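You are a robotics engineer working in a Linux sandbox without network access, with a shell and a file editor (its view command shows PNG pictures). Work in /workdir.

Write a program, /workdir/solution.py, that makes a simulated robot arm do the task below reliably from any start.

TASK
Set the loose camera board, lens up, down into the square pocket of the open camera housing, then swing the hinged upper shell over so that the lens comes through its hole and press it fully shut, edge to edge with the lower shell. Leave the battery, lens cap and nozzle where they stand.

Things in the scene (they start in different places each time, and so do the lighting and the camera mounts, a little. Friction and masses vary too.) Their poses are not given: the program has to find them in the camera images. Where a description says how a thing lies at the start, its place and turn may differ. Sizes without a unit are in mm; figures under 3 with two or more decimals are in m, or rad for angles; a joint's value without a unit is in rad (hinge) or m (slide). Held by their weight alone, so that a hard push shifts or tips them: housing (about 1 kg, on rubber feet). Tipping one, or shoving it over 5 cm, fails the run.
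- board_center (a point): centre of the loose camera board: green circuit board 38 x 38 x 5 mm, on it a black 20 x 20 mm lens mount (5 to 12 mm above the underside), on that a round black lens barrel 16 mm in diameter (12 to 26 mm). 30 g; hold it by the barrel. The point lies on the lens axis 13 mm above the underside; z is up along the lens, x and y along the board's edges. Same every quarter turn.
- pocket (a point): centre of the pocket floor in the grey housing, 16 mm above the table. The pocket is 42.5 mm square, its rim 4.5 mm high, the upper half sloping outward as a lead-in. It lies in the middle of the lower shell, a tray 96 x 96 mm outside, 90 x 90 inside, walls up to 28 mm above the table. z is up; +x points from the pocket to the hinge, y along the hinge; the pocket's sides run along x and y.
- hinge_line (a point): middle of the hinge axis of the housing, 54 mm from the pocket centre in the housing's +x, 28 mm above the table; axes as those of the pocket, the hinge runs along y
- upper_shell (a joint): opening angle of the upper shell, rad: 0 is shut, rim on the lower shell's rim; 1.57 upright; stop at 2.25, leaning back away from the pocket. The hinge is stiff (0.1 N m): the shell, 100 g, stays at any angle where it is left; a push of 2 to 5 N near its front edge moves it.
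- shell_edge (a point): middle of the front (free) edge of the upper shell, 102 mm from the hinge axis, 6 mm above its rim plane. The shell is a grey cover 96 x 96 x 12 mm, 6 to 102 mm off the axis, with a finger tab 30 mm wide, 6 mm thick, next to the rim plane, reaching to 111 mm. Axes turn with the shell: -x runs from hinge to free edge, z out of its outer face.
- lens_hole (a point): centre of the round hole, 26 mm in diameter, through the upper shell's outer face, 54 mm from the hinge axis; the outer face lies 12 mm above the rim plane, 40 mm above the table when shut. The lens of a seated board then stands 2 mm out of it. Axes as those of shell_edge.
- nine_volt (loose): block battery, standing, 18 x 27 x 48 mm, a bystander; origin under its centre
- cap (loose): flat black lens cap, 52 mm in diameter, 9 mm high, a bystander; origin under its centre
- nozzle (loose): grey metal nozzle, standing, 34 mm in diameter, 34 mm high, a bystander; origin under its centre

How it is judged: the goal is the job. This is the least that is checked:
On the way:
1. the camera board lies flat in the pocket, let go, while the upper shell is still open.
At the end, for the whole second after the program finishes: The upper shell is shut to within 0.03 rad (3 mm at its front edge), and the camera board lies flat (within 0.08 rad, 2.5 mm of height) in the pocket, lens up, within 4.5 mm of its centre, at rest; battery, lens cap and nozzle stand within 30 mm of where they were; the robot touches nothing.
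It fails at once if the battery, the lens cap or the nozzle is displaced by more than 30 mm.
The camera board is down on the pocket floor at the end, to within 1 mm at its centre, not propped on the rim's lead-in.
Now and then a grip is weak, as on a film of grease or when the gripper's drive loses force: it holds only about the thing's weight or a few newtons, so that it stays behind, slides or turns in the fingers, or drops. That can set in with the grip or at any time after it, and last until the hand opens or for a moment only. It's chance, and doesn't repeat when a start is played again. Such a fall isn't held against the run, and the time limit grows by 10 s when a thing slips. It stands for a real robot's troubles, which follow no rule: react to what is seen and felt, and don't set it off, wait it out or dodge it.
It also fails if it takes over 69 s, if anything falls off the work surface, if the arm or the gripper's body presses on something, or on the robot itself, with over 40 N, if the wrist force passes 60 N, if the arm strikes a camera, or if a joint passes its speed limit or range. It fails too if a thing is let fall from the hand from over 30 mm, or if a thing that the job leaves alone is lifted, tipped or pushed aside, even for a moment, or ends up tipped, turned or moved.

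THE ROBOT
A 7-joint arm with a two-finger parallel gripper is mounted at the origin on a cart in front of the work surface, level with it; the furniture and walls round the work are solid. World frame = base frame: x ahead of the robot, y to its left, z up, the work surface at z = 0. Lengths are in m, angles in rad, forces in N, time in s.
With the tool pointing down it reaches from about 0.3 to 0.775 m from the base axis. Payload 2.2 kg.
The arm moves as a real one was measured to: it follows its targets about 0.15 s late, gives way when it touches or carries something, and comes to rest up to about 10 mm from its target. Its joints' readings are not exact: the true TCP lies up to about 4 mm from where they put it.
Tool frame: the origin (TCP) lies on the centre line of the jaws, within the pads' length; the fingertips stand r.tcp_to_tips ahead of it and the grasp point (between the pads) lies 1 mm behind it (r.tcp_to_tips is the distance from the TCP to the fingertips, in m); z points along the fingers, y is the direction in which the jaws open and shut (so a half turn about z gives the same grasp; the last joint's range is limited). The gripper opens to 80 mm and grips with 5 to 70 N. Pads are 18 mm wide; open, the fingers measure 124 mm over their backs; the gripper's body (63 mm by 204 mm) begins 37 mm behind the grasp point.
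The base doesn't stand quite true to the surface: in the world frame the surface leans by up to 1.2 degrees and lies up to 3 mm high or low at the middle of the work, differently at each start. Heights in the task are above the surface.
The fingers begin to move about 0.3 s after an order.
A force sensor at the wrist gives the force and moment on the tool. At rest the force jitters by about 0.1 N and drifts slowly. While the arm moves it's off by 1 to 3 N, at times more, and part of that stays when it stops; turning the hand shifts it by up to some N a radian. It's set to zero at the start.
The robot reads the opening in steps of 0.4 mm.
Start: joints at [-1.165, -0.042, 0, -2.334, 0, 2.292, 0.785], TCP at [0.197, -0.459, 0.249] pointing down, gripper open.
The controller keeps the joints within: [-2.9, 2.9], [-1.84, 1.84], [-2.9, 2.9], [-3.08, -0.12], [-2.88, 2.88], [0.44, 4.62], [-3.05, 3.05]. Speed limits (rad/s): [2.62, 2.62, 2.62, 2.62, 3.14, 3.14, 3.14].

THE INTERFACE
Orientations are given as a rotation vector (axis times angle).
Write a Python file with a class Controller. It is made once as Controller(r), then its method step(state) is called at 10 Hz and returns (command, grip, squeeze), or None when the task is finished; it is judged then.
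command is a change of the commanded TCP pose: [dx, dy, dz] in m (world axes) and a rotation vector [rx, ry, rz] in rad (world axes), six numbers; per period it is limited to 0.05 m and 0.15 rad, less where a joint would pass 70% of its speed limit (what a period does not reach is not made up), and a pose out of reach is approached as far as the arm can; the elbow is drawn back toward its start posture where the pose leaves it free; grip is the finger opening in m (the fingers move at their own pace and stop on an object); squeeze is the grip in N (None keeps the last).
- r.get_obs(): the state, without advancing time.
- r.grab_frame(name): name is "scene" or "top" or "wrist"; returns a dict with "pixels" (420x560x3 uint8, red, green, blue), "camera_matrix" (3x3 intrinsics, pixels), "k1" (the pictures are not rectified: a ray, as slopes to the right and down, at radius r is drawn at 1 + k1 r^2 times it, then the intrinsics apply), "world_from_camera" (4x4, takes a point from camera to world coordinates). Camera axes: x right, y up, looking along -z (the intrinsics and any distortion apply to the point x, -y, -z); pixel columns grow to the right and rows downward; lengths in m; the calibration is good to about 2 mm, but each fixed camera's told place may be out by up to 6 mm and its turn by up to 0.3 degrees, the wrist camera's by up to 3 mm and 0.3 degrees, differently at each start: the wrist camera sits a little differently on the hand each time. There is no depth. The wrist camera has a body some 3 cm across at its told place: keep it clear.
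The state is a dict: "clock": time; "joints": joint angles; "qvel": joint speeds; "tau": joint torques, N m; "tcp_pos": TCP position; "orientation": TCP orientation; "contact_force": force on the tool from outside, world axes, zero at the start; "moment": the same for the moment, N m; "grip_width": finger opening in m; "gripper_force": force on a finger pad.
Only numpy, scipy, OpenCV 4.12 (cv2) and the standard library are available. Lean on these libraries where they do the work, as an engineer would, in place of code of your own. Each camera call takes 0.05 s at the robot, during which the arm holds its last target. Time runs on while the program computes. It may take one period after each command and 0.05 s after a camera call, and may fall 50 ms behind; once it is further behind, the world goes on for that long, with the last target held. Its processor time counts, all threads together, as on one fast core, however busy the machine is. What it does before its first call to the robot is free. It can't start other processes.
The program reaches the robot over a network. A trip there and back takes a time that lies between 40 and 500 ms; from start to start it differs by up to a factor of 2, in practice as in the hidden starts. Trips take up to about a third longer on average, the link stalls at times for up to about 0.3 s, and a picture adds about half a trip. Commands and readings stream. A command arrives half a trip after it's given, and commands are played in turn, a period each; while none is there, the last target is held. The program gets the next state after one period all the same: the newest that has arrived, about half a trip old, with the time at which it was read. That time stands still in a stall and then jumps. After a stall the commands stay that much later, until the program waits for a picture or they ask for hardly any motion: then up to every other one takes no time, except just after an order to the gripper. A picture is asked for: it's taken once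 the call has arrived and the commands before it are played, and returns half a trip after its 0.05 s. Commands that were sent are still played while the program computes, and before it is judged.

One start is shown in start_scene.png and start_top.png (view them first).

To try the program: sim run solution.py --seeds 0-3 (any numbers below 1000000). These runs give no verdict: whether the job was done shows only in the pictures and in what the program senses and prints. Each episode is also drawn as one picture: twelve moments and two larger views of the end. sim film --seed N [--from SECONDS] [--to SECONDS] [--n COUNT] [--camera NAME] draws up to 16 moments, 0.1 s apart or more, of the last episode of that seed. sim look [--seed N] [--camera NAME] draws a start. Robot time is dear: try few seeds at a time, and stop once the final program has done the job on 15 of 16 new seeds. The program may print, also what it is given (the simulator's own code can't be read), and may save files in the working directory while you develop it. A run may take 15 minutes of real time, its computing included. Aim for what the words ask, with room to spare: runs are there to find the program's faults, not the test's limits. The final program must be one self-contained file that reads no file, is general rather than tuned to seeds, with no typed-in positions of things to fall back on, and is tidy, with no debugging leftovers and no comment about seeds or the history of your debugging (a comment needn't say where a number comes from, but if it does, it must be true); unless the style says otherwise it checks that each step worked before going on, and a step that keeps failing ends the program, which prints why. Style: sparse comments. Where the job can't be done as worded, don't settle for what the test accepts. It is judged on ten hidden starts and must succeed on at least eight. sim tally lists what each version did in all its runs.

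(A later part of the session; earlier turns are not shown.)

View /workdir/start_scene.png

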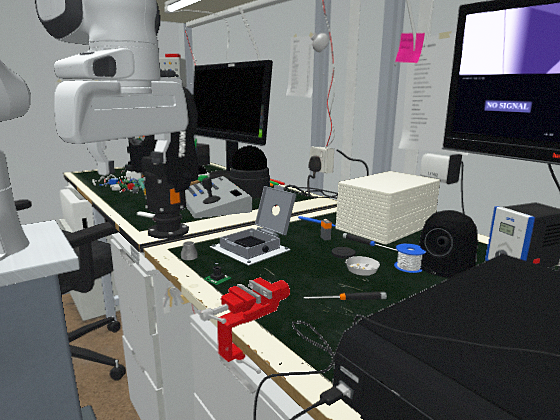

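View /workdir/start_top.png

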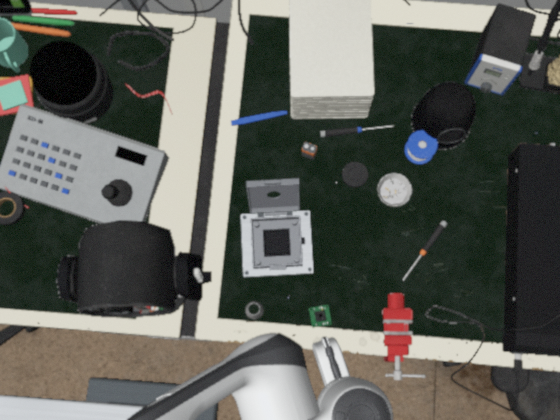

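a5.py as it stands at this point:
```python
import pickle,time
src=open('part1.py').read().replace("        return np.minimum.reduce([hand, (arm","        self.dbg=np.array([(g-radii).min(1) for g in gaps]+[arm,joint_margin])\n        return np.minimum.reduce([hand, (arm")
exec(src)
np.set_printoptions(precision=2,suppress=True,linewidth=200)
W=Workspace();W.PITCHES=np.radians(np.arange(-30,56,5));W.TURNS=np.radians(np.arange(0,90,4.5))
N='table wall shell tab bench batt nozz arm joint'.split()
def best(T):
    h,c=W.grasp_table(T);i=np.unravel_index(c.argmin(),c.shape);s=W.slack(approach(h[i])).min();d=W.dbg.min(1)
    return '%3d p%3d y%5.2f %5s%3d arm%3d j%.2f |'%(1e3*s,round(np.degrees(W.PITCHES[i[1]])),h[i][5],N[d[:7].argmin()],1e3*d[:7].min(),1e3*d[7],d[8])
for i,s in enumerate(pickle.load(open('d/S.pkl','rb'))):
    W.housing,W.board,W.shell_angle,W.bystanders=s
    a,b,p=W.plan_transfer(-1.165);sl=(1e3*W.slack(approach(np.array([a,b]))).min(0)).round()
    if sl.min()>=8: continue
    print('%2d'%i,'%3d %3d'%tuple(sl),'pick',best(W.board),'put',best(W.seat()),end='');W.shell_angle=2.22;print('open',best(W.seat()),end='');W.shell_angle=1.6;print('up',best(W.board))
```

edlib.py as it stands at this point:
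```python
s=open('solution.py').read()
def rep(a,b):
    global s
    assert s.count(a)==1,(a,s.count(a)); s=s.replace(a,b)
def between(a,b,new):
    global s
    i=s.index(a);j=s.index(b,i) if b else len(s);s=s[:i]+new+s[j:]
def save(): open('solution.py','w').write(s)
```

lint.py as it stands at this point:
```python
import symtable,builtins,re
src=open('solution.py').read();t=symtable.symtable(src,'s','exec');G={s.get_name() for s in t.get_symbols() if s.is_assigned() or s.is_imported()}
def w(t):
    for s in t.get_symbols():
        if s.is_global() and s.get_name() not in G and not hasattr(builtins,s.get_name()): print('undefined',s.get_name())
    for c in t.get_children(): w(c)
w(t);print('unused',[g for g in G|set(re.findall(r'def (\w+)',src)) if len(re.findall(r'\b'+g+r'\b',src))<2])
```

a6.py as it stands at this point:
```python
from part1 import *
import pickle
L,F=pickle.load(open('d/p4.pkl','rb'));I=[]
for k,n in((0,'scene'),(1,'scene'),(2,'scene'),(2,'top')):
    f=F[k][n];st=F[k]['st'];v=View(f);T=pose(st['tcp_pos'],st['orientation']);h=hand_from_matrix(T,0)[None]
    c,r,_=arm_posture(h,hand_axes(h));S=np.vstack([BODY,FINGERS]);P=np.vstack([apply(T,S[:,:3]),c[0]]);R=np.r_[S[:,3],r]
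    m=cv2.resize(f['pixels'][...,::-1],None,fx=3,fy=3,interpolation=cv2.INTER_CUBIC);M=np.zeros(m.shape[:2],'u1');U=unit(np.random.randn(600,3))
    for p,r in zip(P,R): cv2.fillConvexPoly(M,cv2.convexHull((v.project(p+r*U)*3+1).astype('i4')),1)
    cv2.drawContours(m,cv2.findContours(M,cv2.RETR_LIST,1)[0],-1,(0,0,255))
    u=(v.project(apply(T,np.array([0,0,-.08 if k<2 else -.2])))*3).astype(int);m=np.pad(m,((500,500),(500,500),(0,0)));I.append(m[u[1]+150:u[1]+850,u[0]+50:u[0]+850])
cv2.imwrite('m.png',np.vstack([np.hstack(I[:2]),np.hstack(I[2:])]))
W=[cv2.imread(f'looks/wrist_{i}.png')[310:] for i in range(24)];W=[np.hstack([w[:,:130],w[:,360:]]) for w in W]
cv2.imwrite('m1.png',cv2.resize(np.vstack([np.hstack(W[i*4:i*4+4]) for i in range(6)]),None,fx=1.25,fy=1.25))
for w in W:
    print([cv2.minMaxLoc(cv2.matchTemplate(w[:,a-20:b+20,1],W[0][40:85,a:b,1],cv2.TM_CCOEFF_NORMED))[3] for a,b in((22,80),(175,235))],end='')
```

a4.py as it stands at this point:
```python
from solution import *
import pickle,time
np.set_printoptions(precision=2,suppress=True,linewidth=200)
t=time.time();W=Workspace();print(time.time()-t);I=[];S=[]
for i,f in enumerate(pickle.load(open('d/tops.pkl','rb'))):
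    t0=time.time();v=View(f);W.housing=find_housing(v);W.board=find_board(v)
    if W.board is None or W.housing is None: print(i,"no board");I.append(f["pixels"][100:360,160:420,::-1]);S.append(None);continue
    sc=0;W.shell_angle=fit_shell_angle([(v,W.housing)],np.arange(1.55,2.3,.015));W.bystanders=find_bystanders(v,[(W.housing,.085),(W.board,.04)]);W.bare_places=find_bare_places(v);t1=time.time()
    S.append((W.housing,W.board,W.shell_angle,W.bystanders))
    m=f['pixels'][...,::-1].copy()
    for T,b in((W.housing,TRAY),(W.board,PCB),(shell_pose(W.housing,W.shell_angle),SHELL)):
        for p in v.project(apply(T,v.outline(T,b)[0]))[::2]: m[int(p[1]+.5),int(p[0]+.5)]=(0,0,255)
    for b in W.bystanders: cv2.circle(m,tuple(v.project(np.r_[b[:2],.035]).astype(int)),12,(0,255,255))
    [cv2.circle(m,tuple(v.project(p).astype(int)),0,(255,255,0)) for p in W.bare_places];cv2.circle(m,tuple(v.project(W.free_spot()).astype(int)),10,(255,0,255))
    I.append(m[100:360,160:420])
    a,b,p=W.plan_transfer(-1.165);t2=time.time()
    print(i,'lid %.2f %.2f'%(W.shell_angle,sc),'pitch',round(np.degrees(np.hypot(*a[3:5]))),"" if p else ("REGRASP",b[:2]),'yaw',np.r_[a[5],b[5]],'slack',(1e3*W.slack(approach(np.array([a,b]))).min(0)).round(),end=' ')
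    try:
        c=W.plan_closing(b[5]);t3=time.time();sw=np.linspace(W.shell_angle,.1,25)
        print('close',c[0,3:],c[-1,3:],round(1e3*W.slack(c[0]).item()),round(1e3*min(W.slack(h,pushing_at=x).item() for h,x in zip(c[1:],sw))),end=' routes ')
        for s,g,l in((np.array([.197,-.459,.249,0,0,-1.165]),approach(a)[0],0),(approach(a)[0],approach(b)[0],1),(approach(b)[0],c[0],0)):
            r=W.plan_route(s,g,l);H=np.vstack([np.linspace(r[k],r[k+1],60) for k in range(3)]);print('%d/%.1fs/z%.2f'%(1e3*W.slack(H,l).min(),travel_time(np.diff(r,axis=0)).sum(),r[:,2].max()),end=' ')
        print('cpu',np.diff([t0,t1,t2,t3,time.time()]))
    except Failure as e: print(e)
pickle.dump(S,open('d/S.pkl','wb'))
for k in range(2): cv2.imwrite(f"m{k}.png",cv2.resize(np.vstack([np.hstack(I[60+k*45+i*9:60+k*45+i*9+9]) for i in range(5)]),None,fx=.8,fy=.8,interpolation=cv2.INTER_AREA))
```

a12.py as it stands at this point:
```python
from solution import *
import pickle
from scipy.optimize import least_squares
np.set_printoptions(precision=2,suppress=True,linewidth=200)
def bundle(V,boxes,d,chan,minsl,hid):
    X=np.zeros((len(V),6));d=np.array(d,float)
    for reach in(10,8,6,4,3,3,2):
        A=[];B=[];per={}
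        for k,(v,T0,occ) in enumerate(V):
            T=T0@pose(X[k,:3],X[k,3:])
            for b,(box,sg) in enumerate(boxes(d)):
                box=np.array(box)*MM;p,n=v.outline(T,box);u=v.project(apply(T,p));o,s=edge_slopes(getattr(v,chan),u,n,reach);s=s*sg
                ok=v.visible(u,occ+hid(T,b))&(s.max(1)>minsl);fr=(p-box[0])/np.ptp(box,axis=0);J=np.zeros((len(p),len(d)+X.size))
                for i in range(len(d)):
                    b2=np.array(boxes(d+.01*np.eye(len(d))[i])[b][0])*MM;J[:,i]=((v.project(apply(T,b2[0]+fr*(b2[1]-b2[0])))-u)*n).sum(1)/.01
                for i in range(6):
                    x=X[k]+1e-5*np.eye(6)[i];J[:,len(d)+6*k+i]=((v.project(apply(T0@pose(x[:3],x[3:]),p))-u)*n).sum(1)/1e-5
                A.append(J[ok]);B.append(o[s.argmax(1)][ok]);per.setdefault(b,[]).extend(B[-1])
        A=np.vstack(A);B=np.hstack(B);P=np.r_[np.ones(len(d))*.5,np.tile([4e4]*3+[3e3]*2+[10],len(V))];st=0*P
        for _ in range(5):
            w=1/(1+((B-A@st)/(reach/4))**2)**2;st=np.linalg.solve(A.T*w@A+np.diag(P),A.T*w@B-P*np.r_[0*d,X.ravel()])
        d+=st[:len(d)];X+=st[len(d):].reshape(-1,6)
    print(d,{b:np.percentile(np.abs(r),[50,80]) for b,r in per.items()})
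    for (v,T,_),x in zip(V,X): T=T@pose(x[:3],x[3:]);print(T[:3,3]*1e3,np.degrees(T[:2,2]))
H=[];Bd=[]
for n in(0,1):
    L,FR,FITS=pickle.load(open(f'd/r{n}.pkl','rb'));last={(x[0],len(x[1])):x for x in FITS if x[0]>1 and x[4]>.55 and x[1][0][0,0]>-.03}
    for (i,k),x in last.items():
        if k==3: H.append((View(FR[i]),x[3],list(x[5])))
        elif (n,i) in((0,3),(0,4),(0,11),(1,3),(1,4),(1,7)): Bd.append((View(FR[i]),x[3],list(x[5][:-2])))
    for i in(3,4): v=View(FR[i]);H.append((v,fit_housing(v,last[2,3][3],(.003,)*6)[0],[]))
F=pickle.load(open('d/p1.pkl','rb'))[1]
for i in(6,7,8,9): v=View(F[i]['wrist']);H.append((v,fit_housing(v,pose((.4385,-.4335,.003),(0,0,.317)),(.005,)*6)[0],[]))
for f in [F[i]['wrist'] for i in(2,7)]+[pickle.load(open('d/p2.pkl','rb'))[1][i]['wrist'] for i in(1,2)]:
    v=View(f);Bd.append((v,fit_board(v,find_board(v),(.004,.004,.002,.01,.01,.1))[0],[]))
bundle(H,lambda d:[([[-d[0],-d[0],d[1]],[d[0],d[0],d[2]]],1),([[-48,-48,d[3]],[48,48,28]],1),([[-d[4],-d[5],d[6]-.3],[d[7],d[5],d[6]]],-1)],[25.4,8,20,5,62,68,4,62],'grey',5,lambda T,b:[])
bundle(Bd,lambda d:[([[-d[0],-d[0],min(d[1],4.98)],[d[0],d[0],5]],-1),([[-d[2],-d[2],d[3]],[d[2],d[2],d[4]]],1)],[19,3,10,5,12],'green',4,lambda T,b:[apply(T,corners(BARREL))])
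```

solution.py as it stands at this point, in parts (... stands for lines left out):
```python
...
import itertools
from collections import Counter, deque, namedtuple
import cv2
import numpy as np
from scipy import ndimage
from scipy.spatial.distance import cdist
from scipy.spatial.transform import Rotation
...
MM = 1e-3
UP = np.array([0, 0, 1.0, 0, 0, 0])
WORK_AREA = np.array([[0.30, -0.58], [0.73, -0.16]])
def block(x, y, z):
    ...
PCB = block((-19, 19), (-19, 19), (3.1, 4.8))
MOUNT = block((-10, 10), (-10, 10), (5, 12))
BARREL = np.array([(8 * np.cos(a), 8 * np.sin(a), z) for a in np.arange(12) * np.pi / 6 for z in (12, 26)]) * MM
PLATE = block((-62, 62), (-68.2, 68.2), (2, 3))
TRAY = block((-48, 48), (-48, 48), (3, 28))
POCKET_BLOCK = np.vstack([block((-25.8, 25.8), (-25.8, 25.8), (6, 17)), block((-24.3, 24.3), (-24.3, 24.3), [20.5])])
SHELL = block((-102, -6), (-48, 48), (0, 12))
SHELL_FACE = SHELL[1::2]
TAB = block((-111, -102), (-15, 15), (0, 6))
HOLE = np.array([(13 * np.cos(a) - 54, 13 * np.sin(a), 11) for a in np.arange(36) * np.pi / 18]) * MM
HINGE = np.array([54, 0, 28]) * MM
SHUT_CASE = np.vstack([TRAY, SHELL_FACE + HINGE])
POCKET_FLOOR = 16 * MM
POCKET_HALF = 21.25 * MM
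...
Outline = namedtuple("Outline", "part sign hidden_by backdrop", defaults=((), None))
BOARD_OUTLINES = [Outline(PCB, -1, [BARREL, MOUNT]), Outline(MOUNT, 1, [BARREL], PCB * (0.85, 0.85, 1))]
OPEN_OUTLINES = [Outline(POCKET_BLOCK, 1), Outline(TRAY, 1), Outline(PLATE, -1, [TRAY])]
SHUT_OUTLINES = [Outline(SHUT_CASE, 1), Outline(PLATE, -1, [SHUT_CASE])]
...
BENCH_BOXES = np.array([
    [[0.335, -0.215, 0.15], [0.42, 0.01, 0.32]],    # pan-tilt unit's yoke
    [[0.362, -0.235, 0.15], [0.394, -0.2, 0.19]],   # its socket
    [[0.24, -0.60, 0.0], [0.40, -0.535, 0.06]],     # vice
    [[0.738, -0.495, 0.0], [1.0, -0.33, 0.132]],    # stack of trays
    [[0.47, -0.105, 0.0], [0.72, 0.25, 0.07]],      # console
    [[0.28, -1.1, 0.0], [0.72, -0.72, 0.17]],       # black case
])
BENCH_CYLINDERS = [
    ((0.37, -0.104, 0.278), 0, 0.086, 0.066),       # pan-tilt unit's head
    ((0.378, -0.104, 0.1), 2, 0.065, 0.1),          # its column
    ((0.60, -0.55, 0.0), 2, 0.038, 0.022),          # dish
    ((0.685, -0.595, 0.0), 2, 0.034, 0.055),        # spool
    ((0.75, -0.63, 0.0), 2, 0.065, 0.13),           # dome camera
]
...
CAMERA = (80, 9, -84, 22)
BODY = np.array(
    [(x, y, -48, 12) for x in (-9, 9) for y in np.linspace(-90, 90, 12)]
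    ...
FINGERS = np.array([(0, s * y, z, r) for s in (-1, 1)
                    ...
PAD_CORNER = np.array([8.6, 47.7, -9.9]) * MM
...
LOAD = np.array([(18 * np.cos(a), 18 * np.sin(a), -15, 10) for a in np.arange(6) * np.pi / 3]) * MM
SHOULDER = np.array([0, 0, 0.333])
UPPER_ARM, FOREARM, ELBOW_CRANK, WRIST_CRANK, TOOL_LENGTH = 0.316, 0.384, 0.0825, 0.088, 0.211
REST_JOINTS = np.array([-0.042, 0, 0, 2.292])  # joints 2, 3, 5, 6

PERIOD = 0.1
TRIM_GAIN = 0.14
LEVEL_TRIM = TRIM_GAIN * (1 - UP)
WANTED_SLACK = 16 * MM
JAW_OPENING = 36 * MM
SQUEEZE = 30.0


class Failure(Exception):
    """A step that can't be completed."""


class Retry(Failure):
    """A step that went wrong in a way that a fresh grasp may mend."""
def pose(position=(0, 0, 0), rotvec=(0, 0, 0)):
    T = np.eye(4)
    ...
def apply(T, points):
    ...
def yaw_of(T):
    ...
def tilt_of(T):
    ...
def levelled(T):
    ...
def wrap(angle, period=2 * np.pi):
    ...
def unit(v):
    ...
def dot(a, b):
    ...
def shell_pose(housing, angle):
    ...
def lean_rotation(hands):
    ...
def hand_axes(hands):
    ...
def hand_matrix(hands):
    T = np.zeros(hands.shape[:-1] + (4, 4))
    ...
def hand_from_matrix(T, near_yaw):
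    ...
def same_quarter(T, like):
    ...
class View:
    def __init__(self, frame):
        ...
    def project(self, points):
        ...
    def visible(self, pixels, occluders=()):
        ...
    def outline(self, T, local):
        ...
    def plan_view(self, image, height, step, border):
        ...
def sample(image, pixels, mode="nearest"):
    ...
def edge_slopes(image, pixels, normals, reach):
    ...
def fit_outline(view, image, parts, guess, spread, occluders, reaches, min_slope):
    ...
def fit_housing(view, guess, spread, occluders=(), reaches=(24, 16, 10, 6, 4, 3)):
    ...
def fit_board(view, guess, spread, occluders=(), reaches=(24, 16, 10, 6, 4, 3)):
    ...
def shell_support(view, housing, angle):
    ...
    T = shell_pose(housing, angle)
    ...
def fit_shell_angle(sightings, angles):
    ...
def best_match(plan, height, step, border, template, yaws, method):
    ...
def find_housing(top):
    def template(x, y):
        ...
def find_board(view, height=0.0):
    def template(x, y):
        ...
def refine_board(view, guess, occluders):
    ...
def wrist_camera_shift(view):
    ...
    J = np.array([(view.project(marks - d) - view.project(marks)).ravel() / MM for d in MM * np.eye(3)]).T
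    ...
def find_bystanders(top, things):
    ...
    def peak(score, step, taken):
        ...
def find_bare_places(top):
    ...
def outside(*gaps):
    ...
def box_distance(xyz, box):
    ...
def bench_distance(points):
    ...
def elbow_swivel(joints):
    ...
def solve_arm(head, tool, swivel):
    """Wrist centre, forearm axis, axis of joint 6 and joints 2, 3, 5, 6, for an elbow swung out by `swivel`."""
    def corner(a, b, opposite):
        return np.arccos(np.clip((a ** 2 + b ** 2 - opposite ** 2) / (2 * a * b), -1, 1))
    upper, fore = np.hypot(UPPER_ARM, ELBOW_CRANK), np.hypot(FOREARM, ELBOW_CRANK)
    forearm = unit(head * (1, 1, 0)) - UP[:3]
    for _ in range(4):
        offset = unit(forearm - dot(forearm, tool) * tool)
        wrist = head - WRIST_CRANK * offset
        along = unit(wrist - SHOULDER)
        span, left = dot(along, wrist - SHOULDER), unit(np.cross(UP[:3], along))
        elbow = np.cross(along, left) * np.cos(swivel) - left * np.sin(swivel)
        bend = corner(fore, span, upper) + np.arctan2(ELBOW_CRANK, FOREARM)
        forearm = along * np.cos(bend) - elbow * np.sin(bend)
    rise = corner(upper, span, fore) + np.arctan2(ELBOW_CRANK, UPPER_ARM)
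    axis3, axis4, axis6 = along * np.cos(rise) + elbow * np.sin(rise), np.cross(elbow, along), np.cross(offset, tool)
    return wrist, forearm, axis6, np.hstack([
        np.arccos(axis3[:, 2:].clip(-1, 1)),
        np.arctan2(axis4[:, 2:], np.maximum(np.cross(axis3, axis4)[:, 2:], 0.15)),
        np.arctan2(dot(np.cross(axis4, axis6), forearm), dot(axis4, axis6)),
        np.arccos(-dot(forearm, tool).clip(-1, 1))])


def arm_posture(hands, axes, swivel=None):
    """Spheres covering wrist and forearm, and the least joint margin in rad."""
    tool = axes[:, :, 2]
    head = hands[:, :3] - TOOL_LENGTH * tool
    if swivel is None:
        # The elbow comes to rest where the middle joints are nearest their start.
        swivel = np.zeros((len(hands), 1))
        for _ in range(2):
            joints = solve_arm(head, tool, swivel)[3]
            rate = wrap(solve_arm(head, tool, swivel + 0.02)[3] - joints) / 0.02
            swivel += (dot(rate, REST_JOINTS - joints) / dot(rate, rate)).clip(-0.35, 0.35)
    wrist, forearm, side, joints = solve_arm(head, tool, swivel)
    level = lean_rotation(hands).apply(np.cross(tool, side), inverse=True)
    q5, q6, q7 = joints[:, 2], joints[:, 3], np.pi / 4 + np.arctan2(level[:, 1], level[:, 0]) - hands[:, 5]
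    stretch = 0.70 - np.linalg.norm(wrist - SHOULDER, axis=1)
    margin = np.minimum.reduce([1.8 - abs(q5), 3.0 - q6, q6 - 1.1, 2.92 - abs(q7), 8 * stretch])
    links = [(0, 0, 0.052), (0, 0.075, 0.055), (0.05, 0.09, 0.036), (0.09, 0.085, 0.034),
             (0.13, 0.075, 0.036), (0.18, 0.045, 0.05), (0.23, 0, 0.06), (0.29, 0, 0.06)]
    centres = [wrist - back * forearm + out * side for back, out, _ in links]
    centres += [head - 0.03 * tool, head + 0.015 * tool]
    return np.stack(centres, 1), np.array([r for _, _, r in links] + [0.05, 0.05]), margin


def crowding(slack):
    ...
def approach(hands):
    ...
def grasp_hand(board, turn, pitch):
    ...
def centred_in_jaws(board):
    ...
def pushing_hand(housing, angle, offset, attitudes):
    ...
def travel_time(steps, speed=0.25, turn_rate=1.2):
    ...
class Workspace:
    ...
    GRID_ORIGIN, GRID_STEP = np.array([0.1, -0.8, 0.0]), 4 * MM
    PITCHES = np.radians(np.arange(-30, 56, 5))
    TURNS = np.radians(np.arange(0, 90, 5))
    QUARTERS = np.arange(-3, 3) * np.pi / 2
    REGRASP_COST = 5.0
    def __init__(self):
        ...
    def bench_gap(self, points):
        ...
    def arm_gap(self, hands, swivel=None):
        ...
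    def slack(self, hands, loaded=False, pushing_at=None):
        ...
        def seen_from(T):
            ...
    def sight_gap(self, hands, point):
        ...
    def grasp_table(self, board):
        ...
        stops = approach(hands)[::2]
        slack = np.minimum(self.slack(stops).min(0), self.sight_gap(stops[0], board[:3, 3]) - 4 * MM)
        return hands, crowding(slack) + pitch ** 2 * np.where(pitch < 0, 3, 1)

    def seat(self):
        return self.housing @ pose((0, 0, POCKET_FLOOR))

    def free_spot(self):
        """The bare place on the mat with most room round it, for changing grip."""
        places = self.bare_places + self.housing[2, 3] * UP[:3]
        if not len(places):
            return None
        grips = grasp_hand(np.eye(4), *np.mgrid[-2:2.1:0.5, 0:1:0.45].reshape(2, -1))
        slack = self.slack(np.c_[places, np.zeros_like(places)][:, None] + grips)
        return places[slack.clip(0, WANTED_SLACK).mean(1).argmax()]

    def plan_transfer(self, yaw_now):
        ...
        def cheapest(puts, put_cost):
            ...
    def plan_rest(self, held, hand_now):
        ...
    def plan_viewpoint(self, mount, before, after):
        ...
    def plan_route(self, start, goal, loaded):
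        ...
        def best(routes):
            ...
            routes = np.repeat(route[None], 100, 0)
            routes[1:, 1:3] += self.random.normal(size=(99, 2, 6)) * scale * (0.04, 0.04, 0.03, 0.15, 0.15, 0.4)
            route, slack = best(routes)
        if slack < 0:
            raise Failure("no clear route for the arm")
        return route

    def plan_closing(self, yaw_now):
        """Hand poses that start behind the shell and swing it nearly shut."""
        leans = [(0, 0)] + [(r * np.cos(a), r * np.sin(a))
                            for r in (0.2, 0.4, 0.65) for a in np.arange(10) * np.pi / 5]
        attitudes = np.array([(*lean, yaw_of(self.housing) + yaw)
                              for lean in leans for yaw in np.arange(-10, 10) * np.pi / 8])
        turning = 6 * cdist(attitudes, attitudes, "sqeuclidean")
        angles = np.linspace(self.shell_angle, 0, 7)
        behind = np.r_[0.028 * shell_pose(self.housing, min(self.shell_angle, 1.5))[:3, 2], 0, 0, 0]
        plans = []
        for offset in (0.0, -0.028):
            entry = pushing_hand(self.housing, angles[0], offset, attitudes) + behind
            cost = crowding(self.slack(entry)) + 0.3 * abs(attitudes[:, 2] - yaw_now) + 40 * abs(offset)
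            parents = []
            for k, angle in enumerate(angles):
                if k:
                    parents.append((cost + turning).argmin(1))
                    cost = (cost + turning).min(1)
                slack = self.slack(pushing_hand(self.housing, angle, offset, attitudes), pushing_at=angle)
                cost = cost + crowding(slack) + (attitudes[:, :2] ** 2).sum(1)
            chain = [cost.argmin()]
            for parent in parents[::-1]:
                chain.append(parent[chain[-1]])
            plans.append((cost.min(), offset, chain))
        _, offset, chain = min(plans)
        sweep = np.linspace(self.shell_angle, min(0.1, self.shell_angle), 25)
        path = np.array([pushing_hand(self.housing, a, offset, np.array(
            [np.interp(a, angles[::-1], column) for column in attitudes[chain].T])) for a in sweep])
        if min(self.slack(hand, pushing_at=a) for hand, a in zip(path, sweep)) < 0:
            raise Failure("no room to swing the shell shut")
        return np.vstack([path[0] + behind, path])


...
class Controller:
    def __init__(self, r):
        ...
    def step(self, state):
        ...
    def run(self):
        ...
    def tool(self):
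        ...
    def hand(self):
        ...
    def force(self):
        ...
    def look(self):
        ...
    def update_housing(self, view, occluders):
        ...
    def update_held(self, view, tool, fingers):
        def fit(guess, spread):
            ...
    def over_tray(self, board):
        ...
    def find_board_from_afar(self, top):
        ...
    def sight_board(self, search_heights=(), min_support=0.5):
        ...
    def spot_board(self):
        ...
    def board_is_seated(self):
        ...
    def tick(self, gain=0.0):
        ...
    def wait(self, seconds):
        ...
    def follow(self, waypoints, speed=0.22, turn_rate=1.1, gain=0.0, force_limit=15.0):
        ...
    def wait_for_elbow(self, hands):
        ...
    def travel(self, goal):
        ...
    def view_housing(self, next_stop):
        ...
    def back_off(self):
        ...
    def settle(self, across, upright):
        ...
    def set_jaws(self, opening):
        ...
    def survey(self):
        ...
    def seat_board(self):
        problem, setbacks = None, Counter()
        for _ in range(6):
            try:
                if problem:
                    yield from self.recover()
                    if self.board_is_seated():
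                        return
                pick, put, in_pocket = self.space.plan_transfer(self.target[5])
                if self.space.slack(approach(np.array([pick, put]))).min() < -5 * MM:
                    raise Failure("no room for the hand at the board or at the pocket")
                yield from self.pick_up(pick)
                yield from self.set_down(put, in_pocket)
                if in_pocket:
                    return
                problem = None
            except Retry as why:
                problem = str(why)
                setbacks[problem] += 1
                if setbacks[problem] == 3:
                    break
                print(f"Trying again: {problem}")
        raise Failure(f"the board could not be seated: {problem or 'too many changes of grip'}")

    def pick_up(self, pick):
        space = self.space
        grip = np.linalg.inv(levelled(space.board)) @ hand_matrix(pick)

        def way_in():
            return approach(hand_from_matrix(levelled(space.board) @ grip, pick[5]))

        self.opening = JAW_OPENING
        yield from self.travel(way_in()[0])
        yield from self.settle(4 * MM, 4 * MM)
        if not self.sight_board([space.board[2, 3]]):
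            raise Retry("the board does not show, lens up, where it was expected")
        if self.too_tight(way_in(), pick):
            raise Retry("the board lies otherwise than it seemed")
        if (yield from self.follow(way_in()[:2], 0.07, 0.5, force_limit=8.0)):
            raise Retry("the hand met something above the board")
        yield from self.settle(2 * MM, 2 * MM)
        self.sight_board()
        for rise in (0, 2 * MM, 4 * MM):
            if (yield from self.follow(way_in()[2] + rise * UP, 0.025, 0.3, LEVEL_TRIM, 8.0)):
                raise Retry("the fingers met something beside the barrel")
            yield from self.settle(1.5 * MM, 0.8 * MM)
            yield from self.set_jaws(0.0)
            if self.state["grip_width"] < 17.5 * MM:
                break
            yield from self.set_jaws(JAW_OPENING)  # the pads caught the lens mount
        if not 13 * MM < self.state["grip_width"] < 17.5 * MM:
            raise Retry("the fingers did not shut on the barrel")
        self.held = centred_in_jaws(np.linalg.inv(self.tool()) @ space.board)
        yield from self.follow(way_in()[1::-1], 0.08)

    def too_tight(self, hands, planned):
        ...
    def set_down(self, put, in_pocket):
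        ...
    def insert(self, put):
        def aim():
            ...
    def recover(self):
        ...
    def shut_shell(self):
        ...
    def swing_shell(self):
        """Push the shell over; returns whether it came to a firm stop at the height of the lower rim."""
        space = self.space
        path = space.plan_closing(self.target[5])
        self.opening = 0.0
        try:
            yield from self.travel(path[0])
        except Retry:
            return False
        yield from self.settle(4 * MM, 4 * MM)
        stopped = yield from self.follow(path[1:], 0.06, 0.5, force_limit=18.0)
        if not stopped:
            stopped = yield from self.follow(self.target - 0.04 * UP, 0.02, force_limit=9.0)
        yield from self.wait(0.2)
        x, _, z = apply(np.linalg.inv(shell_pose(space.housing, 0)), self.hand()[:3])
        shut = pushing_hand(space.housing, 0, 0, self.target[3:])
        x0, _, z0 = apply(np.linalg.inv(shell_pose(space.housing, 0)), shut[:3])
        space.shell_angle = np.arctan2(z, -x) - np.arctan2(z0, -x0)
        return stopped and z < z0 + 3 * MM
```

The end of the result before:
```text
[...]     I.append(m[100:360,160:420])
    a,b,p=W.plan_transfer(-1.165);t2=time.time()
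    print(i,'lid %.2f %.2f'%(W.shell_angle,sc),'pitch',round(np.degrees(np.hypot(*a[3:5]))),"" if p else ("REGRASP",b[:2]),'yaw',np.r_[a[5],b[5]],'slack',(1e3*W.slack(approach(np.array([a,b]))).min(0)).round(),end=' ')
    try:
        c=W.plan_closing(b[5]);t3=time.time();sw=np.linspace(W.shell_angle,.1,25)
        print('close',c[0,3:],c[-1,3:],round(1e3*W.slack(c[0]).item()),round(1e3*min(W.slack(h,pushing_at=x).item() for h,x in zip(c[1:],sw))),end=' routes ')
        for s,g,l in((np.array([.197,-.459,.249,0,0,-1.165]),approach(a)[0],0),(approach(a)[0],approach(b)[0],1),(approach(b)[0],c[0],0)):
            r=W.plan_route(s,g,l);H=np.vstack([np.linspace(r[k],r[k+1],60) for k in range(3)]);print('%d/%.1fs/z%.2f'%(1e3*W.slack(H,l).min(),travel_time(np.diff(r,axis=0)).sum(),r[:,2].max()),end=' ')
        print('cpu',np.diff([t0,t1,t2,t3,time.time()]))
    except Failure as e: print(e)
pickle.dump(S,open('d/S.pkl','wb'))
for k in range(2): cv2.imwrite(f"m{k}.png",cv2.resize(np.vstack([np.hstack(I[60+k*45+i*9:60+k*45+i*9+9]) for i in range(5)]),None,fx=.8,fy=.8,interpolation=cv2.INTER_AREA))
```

```bash
cd /workdir; cat > a5.py <<'E'
from solution import *
import pickle,time
np.set_printoptions(precision=3,suppress=True,linewidth=200)
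L,FR,FITS=pickle.load(open('d/r15.pkl','rb'))
W=Workspace();v=View(FR[1]);W.housing=find_housing(v);W.board=find_board(View(FR[2]));print(W.board)
W.shell_angle=2.054;W.bystanders=find_bystanders(v,[(W.housing,.085),(W.board,.04)]);W.bare_places=find_bare_places(v);print(W.bystanders)
t=time.time();a,b,p=W.plan_transfer(-1.165);print(a,b,p,W.slack(approach(np.array([a,b]))),W.sight_gap(approach(a),W.board[:3,3]),time.time()-t)
E
OMP_NUM_THREADS=1 python3 a5.py; OMP_NUM_THREADS=1 python3 a4.py > a4.txt; grep -c REGRASP a4.txt; grep -E "slack \[ *-|slack \[[ 0-9.]* -|no " a4.txt | cut -c1-220
```

```text
[[ 0.819  0.574  0.     0.614]
 [-0.574  0.819 -0.    -0.312]
 [-0.     0.     1.     0.   ]
 [ 0.     0.     0.     1.   ]]
[[ 0.686 -0.368  0.02   0.05 ]
 [ 0.361 -0.286  0.019  0.034]]
[ 0.614 -0.312  0.024 -0.023  0.261  0.087] [ 0.524 -0.452  0.024  0.111  0.237 -0.436] False [[-0.002  0.027]
 [-0.001  0.019]
 [-0.003  0.016]] [0.056 0.056 0.056] 0.22230935096740723
15
1 lid 1.82 0.00 pitch 45  yaw [2.97 0.57] slack [-4. 17.] close [-0.12  0.38  0.7 ] [0.  0.  0.7] 21 16 routes 3/3.9s/z0.32 3/2.4s/z0.17 18/1.4s/z0.17 cpu [0.2  0.26 0.28 0.33]
66 no board
67 lid 2.09 0.00 pitch 30  yaw [2.36 0.64] slack [-3. 22.] close [ 0.32  0.24 -0.15] [ 0.32  0.24 -0.15] 22 13 routes 12/3.0s/z0.27 12/1.8s/z0.11 19/1.2s/z0.15 cpu [0.2  0.27 0.28 0.35]
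```

```bash
cd /workdir; cat solution.py dbg_tail.py > dev.py; sim run dev.py --seeds 66 > o.txt; cut -c1-170 o.txt | grep -v "fit "
```

```text
seed 66: ran (6.32 s, 0.72 s of it while the program computed)
  peaks (forces smoothed over 0.04 s; joint_speed as a share of its limit): {'wrist_N': 1.25, 'joint_speed': 0.35}
  printed:
    1.1 follow 1.1s  [ 102. -488.  248.] [  0.   0. -78.] err [ 8.7  2.7 -0.9  2.9 -3.1 17.5] F [-0.6 -0.4  0.4] w 80.1
        shell 2.066 ratio 0.87
    4.1 follow 3.1s  [ 451. -335.  202.] [ 18. -26.  34.] err [-16.4   2.    3.8  -1.   40.1 -95.6] F [-0.7 -0.7 -0.4] w 35.9
        shell 2.066 ratio 0.77
    Stopped: no room for the hand at the board or at the pocket
    END 17 min arm gap (74, 4.2333) q7 1.10 shift [-0.1  2.  -0.9]
seed 66 drawn, picture: /workdir/pics/film_24_66.png
1 run
```

```bash
cd /workdir; cat >> a5.py <<'E'
for turn in (0,.087,3.14,-3.05):
  for pitch in np.radians([-35,-25,-15,-5,5,15,25,35]):
    h=grasp_hand(pose(W.board[:3,3]),np.array(turn),np.array(pitch));A=approach(h)[::2]
    print(turn,round(np.degrees(pitch)),W.slack(A),arm_posture(A,hand_axes(A))[2],W.sight_gap(A,W.board[:3,3]))
E
OMP_NUM_THREADS=1 python3 a5.py
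```

```text
[[ 0.819  0.574  0.     0.614]
 [-0.574  0.819 -0.    -0.312]
 [-0.     0.     1.     0.   ]
 [ 0.     0.     0.     1.   ]]
[[ 0.686 -0.368  0.02   0.05 ]
 [ 0.361 -0.286  0.019  0.034]]
[ 0.614 -0.312  0.024 -0.023  0.261  0.087] [ 0.524 -0.452  0.024  0.111  0.237 -0.436] False [[-0.002  0.027]
 [-0.001  0.019]
 [-0.003  0.016]] [0.056 0.056 0.056] 0.19531488418579102
0 -35 [-0.047 -0.037] [-0.391 -0.234] [0.056 0.056]
0 -25 [-0.016 -0.009] [-0.051  0.054] [0.056 0.056]
0 -15 [-0.007 -0.002] [0.291 0.338] [0.056 0.056]
0 -5 [-0.005 -0.02 ] [0.624 0.605] [0.056 0.056]
0 5 [-0.014 -0.031] [0.494 0.422] [0.045 0.056]
0 15 [-0.019 -0.03 ] [0.241 0.182] [0.031 0.048]
0 25 [-0.011 -0.029] [-0.002 -0.046] [0.016 0.033]
0 35 [-0.015 -0.022] [ 0.039 -0.094] [0.003 0.018]
0.087 -35 [-0.041 -0.04 ] [-0.343 -0.193] [0.056 0.056]
0.087 -25 [-0.004 -0.007] [-0.015  0.084] [0.056 0.056]
0.087 -15 [-0.002 -0.003] [0.313 0.355] [0.056 0.056]
0.087 -5 [-0.006 -0.02 ] [0.631 0.61 ] [0.056 0.056]
0.087 5 [-0.013 -0.031] [0.5   0.428] [0.046 0.056]
0.087 15 [-0.017 -0.029] [0.264 0.203] [0.031 0.049]
0.087 25 [-0.009 -0.024] [ 0.042 -0.008] [0.017 0.034]
0.087 35 [-0.014 -0.017] [0.131 0.141] [0.004 0.018]
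3.14 -35 [-0.189 -0.203] [-1.572 -1.695] [-0.005  0.006]
3.14 -25 [-0.022 -0.029] [-0.187 -0.139] [-0.005 -0.001]
3.14 -15 [-0.02 -0.03] [-0.074 -0.064] [-0.003 -0.001]
3.14 -5 [-0.014 -0.032] [0.05  0.051] [ 0.001 -0.001]
3.14 5 [-0.005 -0.02 ] [0.127 0.127] [-0.005 -0.005]
3.14 15 [ 0.007 -0.002] [0.167 0.171] [-0.001 -0.002]
3.14 25 [-0.006 -0.007] [-0.051  0.054] [-0.    -0.004]
3.14 35 [-0.047 -0.037] [-0.392 -0.235] [ 0.012 -0.002]
-3.05 -35 [-0.014 -0.017] [0.144 0.151] [-0.006  0.006]
-3.05 -25 [-0.01  -0.024] [-0.081 -0.142] [-0.005 -0.002]
-3.05 -15 [-0.03  -0.031] [-0.25 -0.26] [-0.003 -0.002]
-3.05 -5 [-0.047 -0.047] [-0.393 -0.393] [ 0.    -0.001]
-3.05 5 [-0.058 -0.058] [-0.483 -0.483] [-0.004 -0.004]
-3.05 15 [-0.064 -0.064] [-0.532 -0.536] [-0.001 -0.003]
-3.05 25 [-0.066 -0.067] [-0.546 -0.558] [-0.    -0.005]
-3.05 35 [-0.063 -0.063] [-0.525 -0.528] [ 0.012 -0.003]
```

```bash
cd /workdir; sed -i '/^for turn/,$d' a5.py; cat >> a5.py <<'E'
for ang in (1.85,1.75,1.65,1.57):
    W.shell_angle=ang;a,b,p=W.plan_transfer(0);print(ang,a,b,p,W.slack(approach(np.array([a,b]))).min(0))
S=pickle.load(open('d/S.pkl','rb'));print(np.percentile([s[2] for s in S if s],[0,5,50,95,100]))
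print(sorted([tuple((np.linalg.inv(s[0])@s[1])[:2,3].round(3)) for s in S if s])[-12:])
E
OMP_NUM_THREADS=1 python3 a5.py
```

```text
[[ 0.819  0.574  0.     0.614]
 [-0.574  0.819 -0.    -0.312]
 [-0.     0.     1.     0.   ]
 [ 0.     0.     0.     1.   ]]
[[ 0.686 -0.368  0.02   0.05 ]
 [ 0.361 -0.286  0.019  0.034]]
[ 0.614 -0.312  0.024 -0.023  0.261  0.087] [ 0.524 -0.452  0.024  0.111  0.237 -0.436] False [[-0.002  0.027]
 [-0.001  0.019]
 [-0.003  0.016]] [0.056 0.056 0.056] 0.18964552879333496
1.85 [ 0.614 -0.312  0.025  0.2    0.286 -0.611] [ 0.492 -0.452  0.025  0.2    0.286 -0.611] False [0.001 0.021]
1.75 [ 0.614 -0.312  0.024  0.131  0.227 -0.524] [ 0.492 -0.452  0.024  0.131  0.227 -0.524] False [0.006 0.02 ]
1.65 [ 0.614 -0.312  0.024  0.15   0.214 -0.611] [ 0.492 -0.452  0.024  0.168  0.201 -0.698] False [0.007 0.02 ]
1.57 [ 0.614 -0.312  0.024  0.15   0.214 -0.611] [ 0.492 -0.452  0.024  0.168  0.201 -0.698] False [0.007 0.02 ]
[1.79  1.835 1.955 2.09  2.12 ]
[(np.float64(0.198), np.float64(0.194)), (np.float64(0.209), np.float64(0.037)), (np.float64(0.21), np.float64(-0.014)), (np.float64(0.217), np.float64(0.111)), (np.float64(0.219), np.float64(0.13)), (np.float64(0.226), np.float64(0.051)), (np.float64(0.227), np.float64(0.006)), (np.float64(0.228), np.float64(0.219)), (np.float64(0.229), np.float64(-0.015)), (np.float64(0.231), np.float64(0.007)), (np.float64(0.263), np.float64(0.139)), (np.float64(0.276), np.float64(0.08))]
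```

```bash
cd /workdir; cat > e.py <<'E'
from edlib import *
rep('''    def plan_closing(self, yaw_now):
        """Hand poses that start behind the shell and swing it nearly shut."""''','''    def plan_swing(self, yaw_now, end_angle):
        """Hand poses that start behind the shell and swing it forward to an angle."""''')
rep('''        angles = np.linspace(self.shell_angle, 0, 7)
''','''        angles = np.linspace(self.shell_angle, end_angle - NEARLY_SHUT, 7)
''')
rep("min(0.1, self.shell_angle), 25)","min(end_angle, self.shell_angle), 25)")
rep("no room to swing the shell shut","no room to swing the shell")
rep('''SQUEEZE = 30.0
''','''SQUEEZE = 30.0
NEARLY_SHUT, NEARLY_UPRIGHT = 0.1, 1.68
''')
rep('''                pick, put, in_pocket = self.space.plan_transfer(self.target[5])
                if self.space.slack(approach(np.array([pick, put]))).min() < -5 * MM:
                    raise Failure("no room for the hand at the board or at the pocket")
''','''                pick, put, in_pocket = yield from self.choose_transfer()
''')
rep('''    def pick_up(self, pick):
''','''    def choose_transfer(self):
        space = self.space
        pick, put, in_pocket = space.plan_transfer(self.target[5])
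        if space.slack(approach(pick)).min() < 0 and space.shell_overhangs_board():
            yield from self.raise_shell()
            pick, put, in_pocket = space.plan_transfer(self.target[5])
        if space.slack(approach(np.array([pick, put]))).min() < -5 * MM:
            raise Failure("no room for the hand at the board or at the pocket")
        return pick, put, in_pocket

    def raise_shell(self):
        path = self.space.plan_swing(self.target[5], NEARLY_UPRIGHT)
        self.opening = 0.0
        yield from self.travel(path[0])
        if (yield from self.follow(path[1:], 0.06, 0.5, TRIM_GAIN, 10.0)):
            raise Failure("the shell does not swing clear of the board")
        yield from self.settle(3 * MM, 3 * MM)
        self.space.shell_angle = NEARLY_UPRIGHT
        yield from self.follow(path[0], 0.15)

    def pick_up(self, pick):
''')
rep('''    def free_spot(self):''','''    def shell_overhangs_board(self):
        x, y, _ = apply(np.linalg.inv(self.housing), self.board[:3, 3]) - HINGE
        return self.shell_angle > NEARLY_UPRIGHT and 0 < x < 0.12 and abs(y) < 0.1

    def free_spot(self):''')
rep("path = space.plan_closing(self.target[5])","path = space.plan_swing(self.target[5], NEARLY_SHUT)")
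save()
E
python3 e.py; python3 lint.py; sed -i 's/plan_closing(b\[5\])/plan_swing(b[5],.1)/' a4.py; cat solution.py dbg_tail.py > dev.py; sim run dev.py --seeds 66 > o.txt; cut -c1-170 o.txt
```

```text
unused ['Controller']
seed 66: stopped at 25.94 s: the arm or the gripper's body pressed on something with over 40 N (arm upper2 on ptz_open_c5) (25.94 s, 1.4 s of it while the program compute
  peaks (forces smoothed over 0.04 s; joint_speed as a share of its limit): {'wrist_N': 2.92, 'joint_speed': 0.37}
  printed:
    1.1 follow 1.1s  [ 102. -488.  248.] [  0.   0. -78.] err [ 8.7  2.7 -0.9  2.9 -3.1 17.5] F [-0.6 -0.4  0.4] w 80.1
        fit 1 H 0.93 [ 497.  -305.3   -0. ] [ 5.3 -0.   0. ] d [ 1.   0.7 -0. ]
        shell 2.066 ratio 0.87
    4.2 follow 3.1s  [ 451. -335.  202.] [ 18. -26.  34.] err [ -17.3    1.7    4.1   -1.8   41.2 -100.8] F [-0.7 -1.7 -0.4] w 35.9
        fit 3 H 0.66 [ 503.  -306.2    0.2] [5.2 0.  0.4] d [ 6.  -1.   0.2]
        fit 3 H 0.71 [ 503.  -306.3    0.3] [5.2 0.  0.5] d [ 0.  -0.   0.1]
        shell 2.066 ratio 0.78
    8.2 follow 3.7s  [ 651. -322.   94.] [  4.  11. 163.] err [ -6.3   4.7   3.5  24.   -2.9 -24.9] F [ 1.4 -0.1 -0.7] w 0.4
    10.4 follow 2.2s  [ 595. -327.  112.] [  4.  11. 140.] err [ 4.2  1.9  0.1  2.1 12.9  9.1] F [ 1.4 -0.7  0.1] w 0.4
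    10.6 settle 0.2s  [ 595. -327.  112.] [  4.  11. 140.] err [ 0.3  1.9  1.3 -0.1 10.7  5.4] F [ 2.  -1.4  0.2] w 0.4
    11.4 follow 0.8s  [ 651. -322.   94.] [  4.  11. 163.] err [ -19.5   10.    11.2    0.1  -28.6 -143.6] F [2.  0.4 0.7] w 0.4
    15.3 follow 4.0s  [ 630. -320.   80.] [  9.  12. -35.] err [-8.   3.9  8.3 -7.5 21.6 14.9] F [ 1.  -0.   0.2] w 35.9
    16.1 settle 0.8s  [ 630. -320.   80.] [  9.  12. -35.] err [-3.9  3.2  2.1  4.4  5.2  0.6] F [ 0.1 -0.2 -0.5] w 35.9
        fit 4 B 0.98 [ 630.7 -286.5   -0.4] [-23.1  -0.3   0.2] d [-1.3  1.5 -0.7]
        fit 4 B 0.98 [ 630.7 -286.2   -0.7] [-23.5  -0.9   1.2] d [-0.1  0.3 -0.3]
    Trying again: the board lies otherwise than it seemed
    17.1 set_jaws 0.9s  [ 630. -320.   80.] [  9.  12. -35.] err [-3.   2.2  2.7  4.4  4.   0.7] F [ 0.  -0.5 -0.4] w 35.9
        fit 5 B 0.95 [ 631.7 -288.     1.8] [-23.1  -0.2  -0.2] d [ -6.3   8.  -14.5]
        fit 5 B 0.98 [ 631.1 -286.9    0.2] [-23.5  -1.2   0.6] d [-0.6  1.  -1.6]
        fit 5 B 0.98 [ 630.8 -286.6   -0.3] [-23.1  -0.3   0.2] d [-1.2  1.4 -0.6]
        fit 5 B 0.98 [ 630.6 -286.3   -0.6] [-23.5  -0.8   1.4] d [-0.1  0.3 -0.3]
    21.6 follow 4.5s  [ 643. -296.   79.] [ 12.  16. 142.] err [ -1.6   4.1   1.8  29.2 -37.7  37.1] F [ 0.1  1.1 -1. ] w 35.9
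    21.8 settle 0.2s  [ 643. -296.   79.] [ 12.  16. 142.] err [  0.1   2.4  -0.4   8.  -19.5  15.2] F [-0.1 -0.6  0.2] w 35.9
        fit 6 B 0.99 [ 633.  -289.8   -0. ] [-23.2   0.    0. ] d [-1.   0.2  0.2]
        fit 6 B 1.00 [ 632.9 -289.7    0.1] [-23.1   0.2   0.7] d [-0.   0.1  0.1]
    23.1 follow 1.3s  [ 633. -290.   37.] [ 12.  16. 142.] err [-2.4 -0.4 10.7 11.6 16.4 -0.1] F [-0.2  0.3 -0.1] w 35.9
    25.1 settle 2.0s  [ 633. -290.   37.] [ 12.  16. 142.] err [ -2.9  -0.2   5.3  13.1   5.3 -10.7] F [ 0.6 -0.5 -0.3] w 35.9
        fit 7 B 0.99 [ 633.2 -289.7   -0.6] [-23.3   0.1   0.1] d [ 0.2  0.1 -0.6]
        fit 7 B 0.99 [ 633.1 -289.7   -0.4] [-23.2   0.4   0.8] d [-0.1  0.1  0.2]
seed 66 drawn, picture: /workdir/pics/film_25_66.png
1 run
```

```bash
cd /workdir; sim film --seed 66 --from 22 --to 25.9 --n 4 --camera scene; cat > e.py <<'E'
from edlib import *
rep('''"""Wrist centre, forearm axis, axis of joint 6 and joints 2, 3, 5, 6, for an elbow swung out by `swivel`."""''','''"""Wrist centre, axes of joints 3 to 6 and angles of joints 2, 3, 5, 6, for an elbow swung out by `swivel`."""''')
rep("    return wrist, forearm, axis6, np.hstack([","    return wrist, (axis3, axis4, forearm, axis6), np.hstack([")
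rep("solve_arm(head, tool, swivel)[3]","solve_arm(head, tool, swivel)[2]")
rep("swivel + 0.02)[3]","swivel + 0.02)[2]")
rep("    wrist, forearm, side, joints = solve_arm","    wrist, (upper_arm, pivot, forearm, side), joints = solve_arm")
rep("Spheres covering wrist and forearm, and","Spheres covering the arm from elbow to wrist, and")
rep('''    return np.stack(centres, 1), np.array([r for _, _, r in links] + [0.05, 0.05]), margin''','''    elbow = SHOULDER + UPPER_ARM * upper_arm + ELBOW_CRANK * np.cross(pivot, upper_arm)
    centres += [elbow + out * pivot for out in (-0.055, 0, 0.055)] + [SHOULDER + 0.23 * upper_arm]
    return np.stack(centres, 1), np.array([r for _, _, r in links] + [0.05] * 2 + [0.058] * 4), margin''')
save()
E
python3 e.py; cat > a6.py <<'E'
from solution import *
import pickle,glob
np.set_printoptions(precision=3,suppress=True,linewidth=200)
for z in (.079,.048,.042,.037):
  for sw in (None,-.1,0,.1):
    h=np.array([[.633-.003,-.290,z,*np.radians([12.5,16.3,142])]]);c,r,m=arm_posture(h,hand_axes(h),sw);print(z,sw,(bench_distance(c)-r)[0,-4:],c[0,-2],m)
for n in range(18):
    try: L=pickle.load(open(f'd/r{n}.pkl','rb'))[0]
    except Exception as e: continue
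    g=[]
    for l in L:
        h=hand_from_matrix(pose(l[0]['tcp_pos'],l[0]['orientation']),l[1][5])[None];c,r,m=arm_posture(h,hand_axes(h),elbow_swivel(l[0]['joints']));g.append((bench_distance(c)-r)[0])
    print(n,np.min(g,0))
E
python3 a6.py
```

```text
picture: /workdir/pics/part_3_66.png
0.079 None [0.043 0.018 0.012 0.102] [ 0.303 -0.088  0.433] [0.129]
0.079 -0.1 [0.039 0.013 0.007 0.097] [ 0.309 -0.075  0.426] [0.128]
0.079 0 [0.043 0.017 0.011 0.101] [ 0.304 -0.086  0.432] [0.129]
0.079 0.1 [0.046 0.021 0.016 0.105] [ 0.299 -0.098  0.437] [0.13]
0.048 None [ 0.029  0.001 -0.005  0.091] [ 0.308 -0.091  0.416] [0.114]
0.048 -0.1 [ 0.024 -0.004 -0.01   0.086] [ 0.313 -0.077  0.409] [0.112]
0.048 0 [ 0.028  0.001 -0.006  0.09 ] [ 0.308 -0.088  0.415] [0.114]
0.048 0.1 [ 0.032  0.005 -0.002  0.095] [ 0.303 -0.1    0.42 ] [0.115]
0.042 None [ 0.026 -0.002 -0.009  0.089] [ 0.308 -0.091  0.413] [0.11]
0.042 -0.1 [ 0.021 -0.007 -0.014  0.083] [ 0.314 -0.077  0.405] [0.108]
0.042 0 [ 0.025 -0.003 -0.01   0.088] [ 0.309 -0.089  0.412] [0.11]
0.042 0.1 [ 0.029  0.002 -0.006  0.092] [ 0.304 -0.1    0.416] [0.11]
0.037 None [ 0.024 -0.005 -0.012  0.087] [ 0.309 -0.091  0.41 ] [0.106]
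0.037 -0.1 [ 0.018 -0.01  -0.017  0.081] [ 0.314 -0.078  0.402] [0.104]
0.037 0 [ 0.023 -0.006 -0.013  0.086] [ 0.31  -0.089  0.408] [0.106]
0.037 0.1 [ 0.027 -0.001 -0.009  0.09 ] [ 0.305 -0.101  0.413] [0.106]
0 [0.007 0.023 0.035 0.03  0.023 0.037 0.047 0.065 0.064 0.063 0.05  0.024 0.016 0.108]
1 [0.021 0.047 0.046 0.034 0.035 0.043 0.049 0.067 0.099 0.081 0.068 0.044 0.036 0.119]
2 [0.063 0.045 0.052 0.058 0.056 0.033 0.046 0.072 0.151 0.124 0.104 0.072 0.05  0.138]
3 [0.073 0.056 0.05  0.051 0.034 0.009 0.036 0.07  0.125 0.107 0.098 0.083 0.081 0.148]
4 [0.223 0.164 0.186 0.198 0.213 0.237 0.28  0.312 0.277 0.256 0.378 0.343 0.312 0.321]
5 [0.048 0.03  0.034 0.033 0.041 0.058 0.061 0.077 0.103 0.087 0.068 0.041 0.029 0.118]
6 [0.016 0.039 0.045 0.037 0.027 0.036 0.039 0.057 0.108 0.092 0.047 0.027 0.026 0.108]
7 [0.013 0.029 0.04  0.044 0.056 0.01  0.012 0.038 0.067 0.062 0.049 0.029 0.028 0.11 ]
8 [0.031 0.028 0.025 0.027 0.033 0.03  0.046 0.086 0.119 0.096 0.118 0.085 0.063 0.146]
9 [0.048 0.042 0.04  0.029 0.028 0.008 0.027 0.051 0.114 0.089 0.043 0.018 0.011 0.1  ]
10 [0.05  0.041 0.037 0.033 0.027 0.005 0.034 0.06  0.133 0.102 0.049 0.027 0.024 0.109]
11 [0.052 0.025 0.033 0.04  0.036 0.006 0.012 0.037 0.087 0.063 0.049 0.029 0.026 0.109]
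12 [0.046 0.027 0.036 0.037 0.051 0.018 0.027 0.052 0.066 0.058 0.063 0.035 0.022 0.113]
13 [0.064 0.033 0.035 0.045 0.025 0.03  0.061 0.094 0.146 0.117 0.127 0.094 0.071 0.151]
14 [ 0.032  0.03   0.032  0.011 -0.003  0.013  0.049  0.085  0.125  0.103  0.116  0.081  0.055  0.141]
15 [0.074 0.052 0.063 0.058 0.044 0.025 0.042 0.062 0.136 0.099 0.059 0.039 0.035 0.117]
16 [ 0.08   0.05   0.042  0.038  0.044  0.004 -0.002  0.017  0.044  0.051  0.024 -0.003 -0.008  0.086]
17 [0.075 0.088 0.135 0.156 0.167 0.168 0.183 0.228 0.16  0.133 0.306 0.281 0.263 0.288]
```

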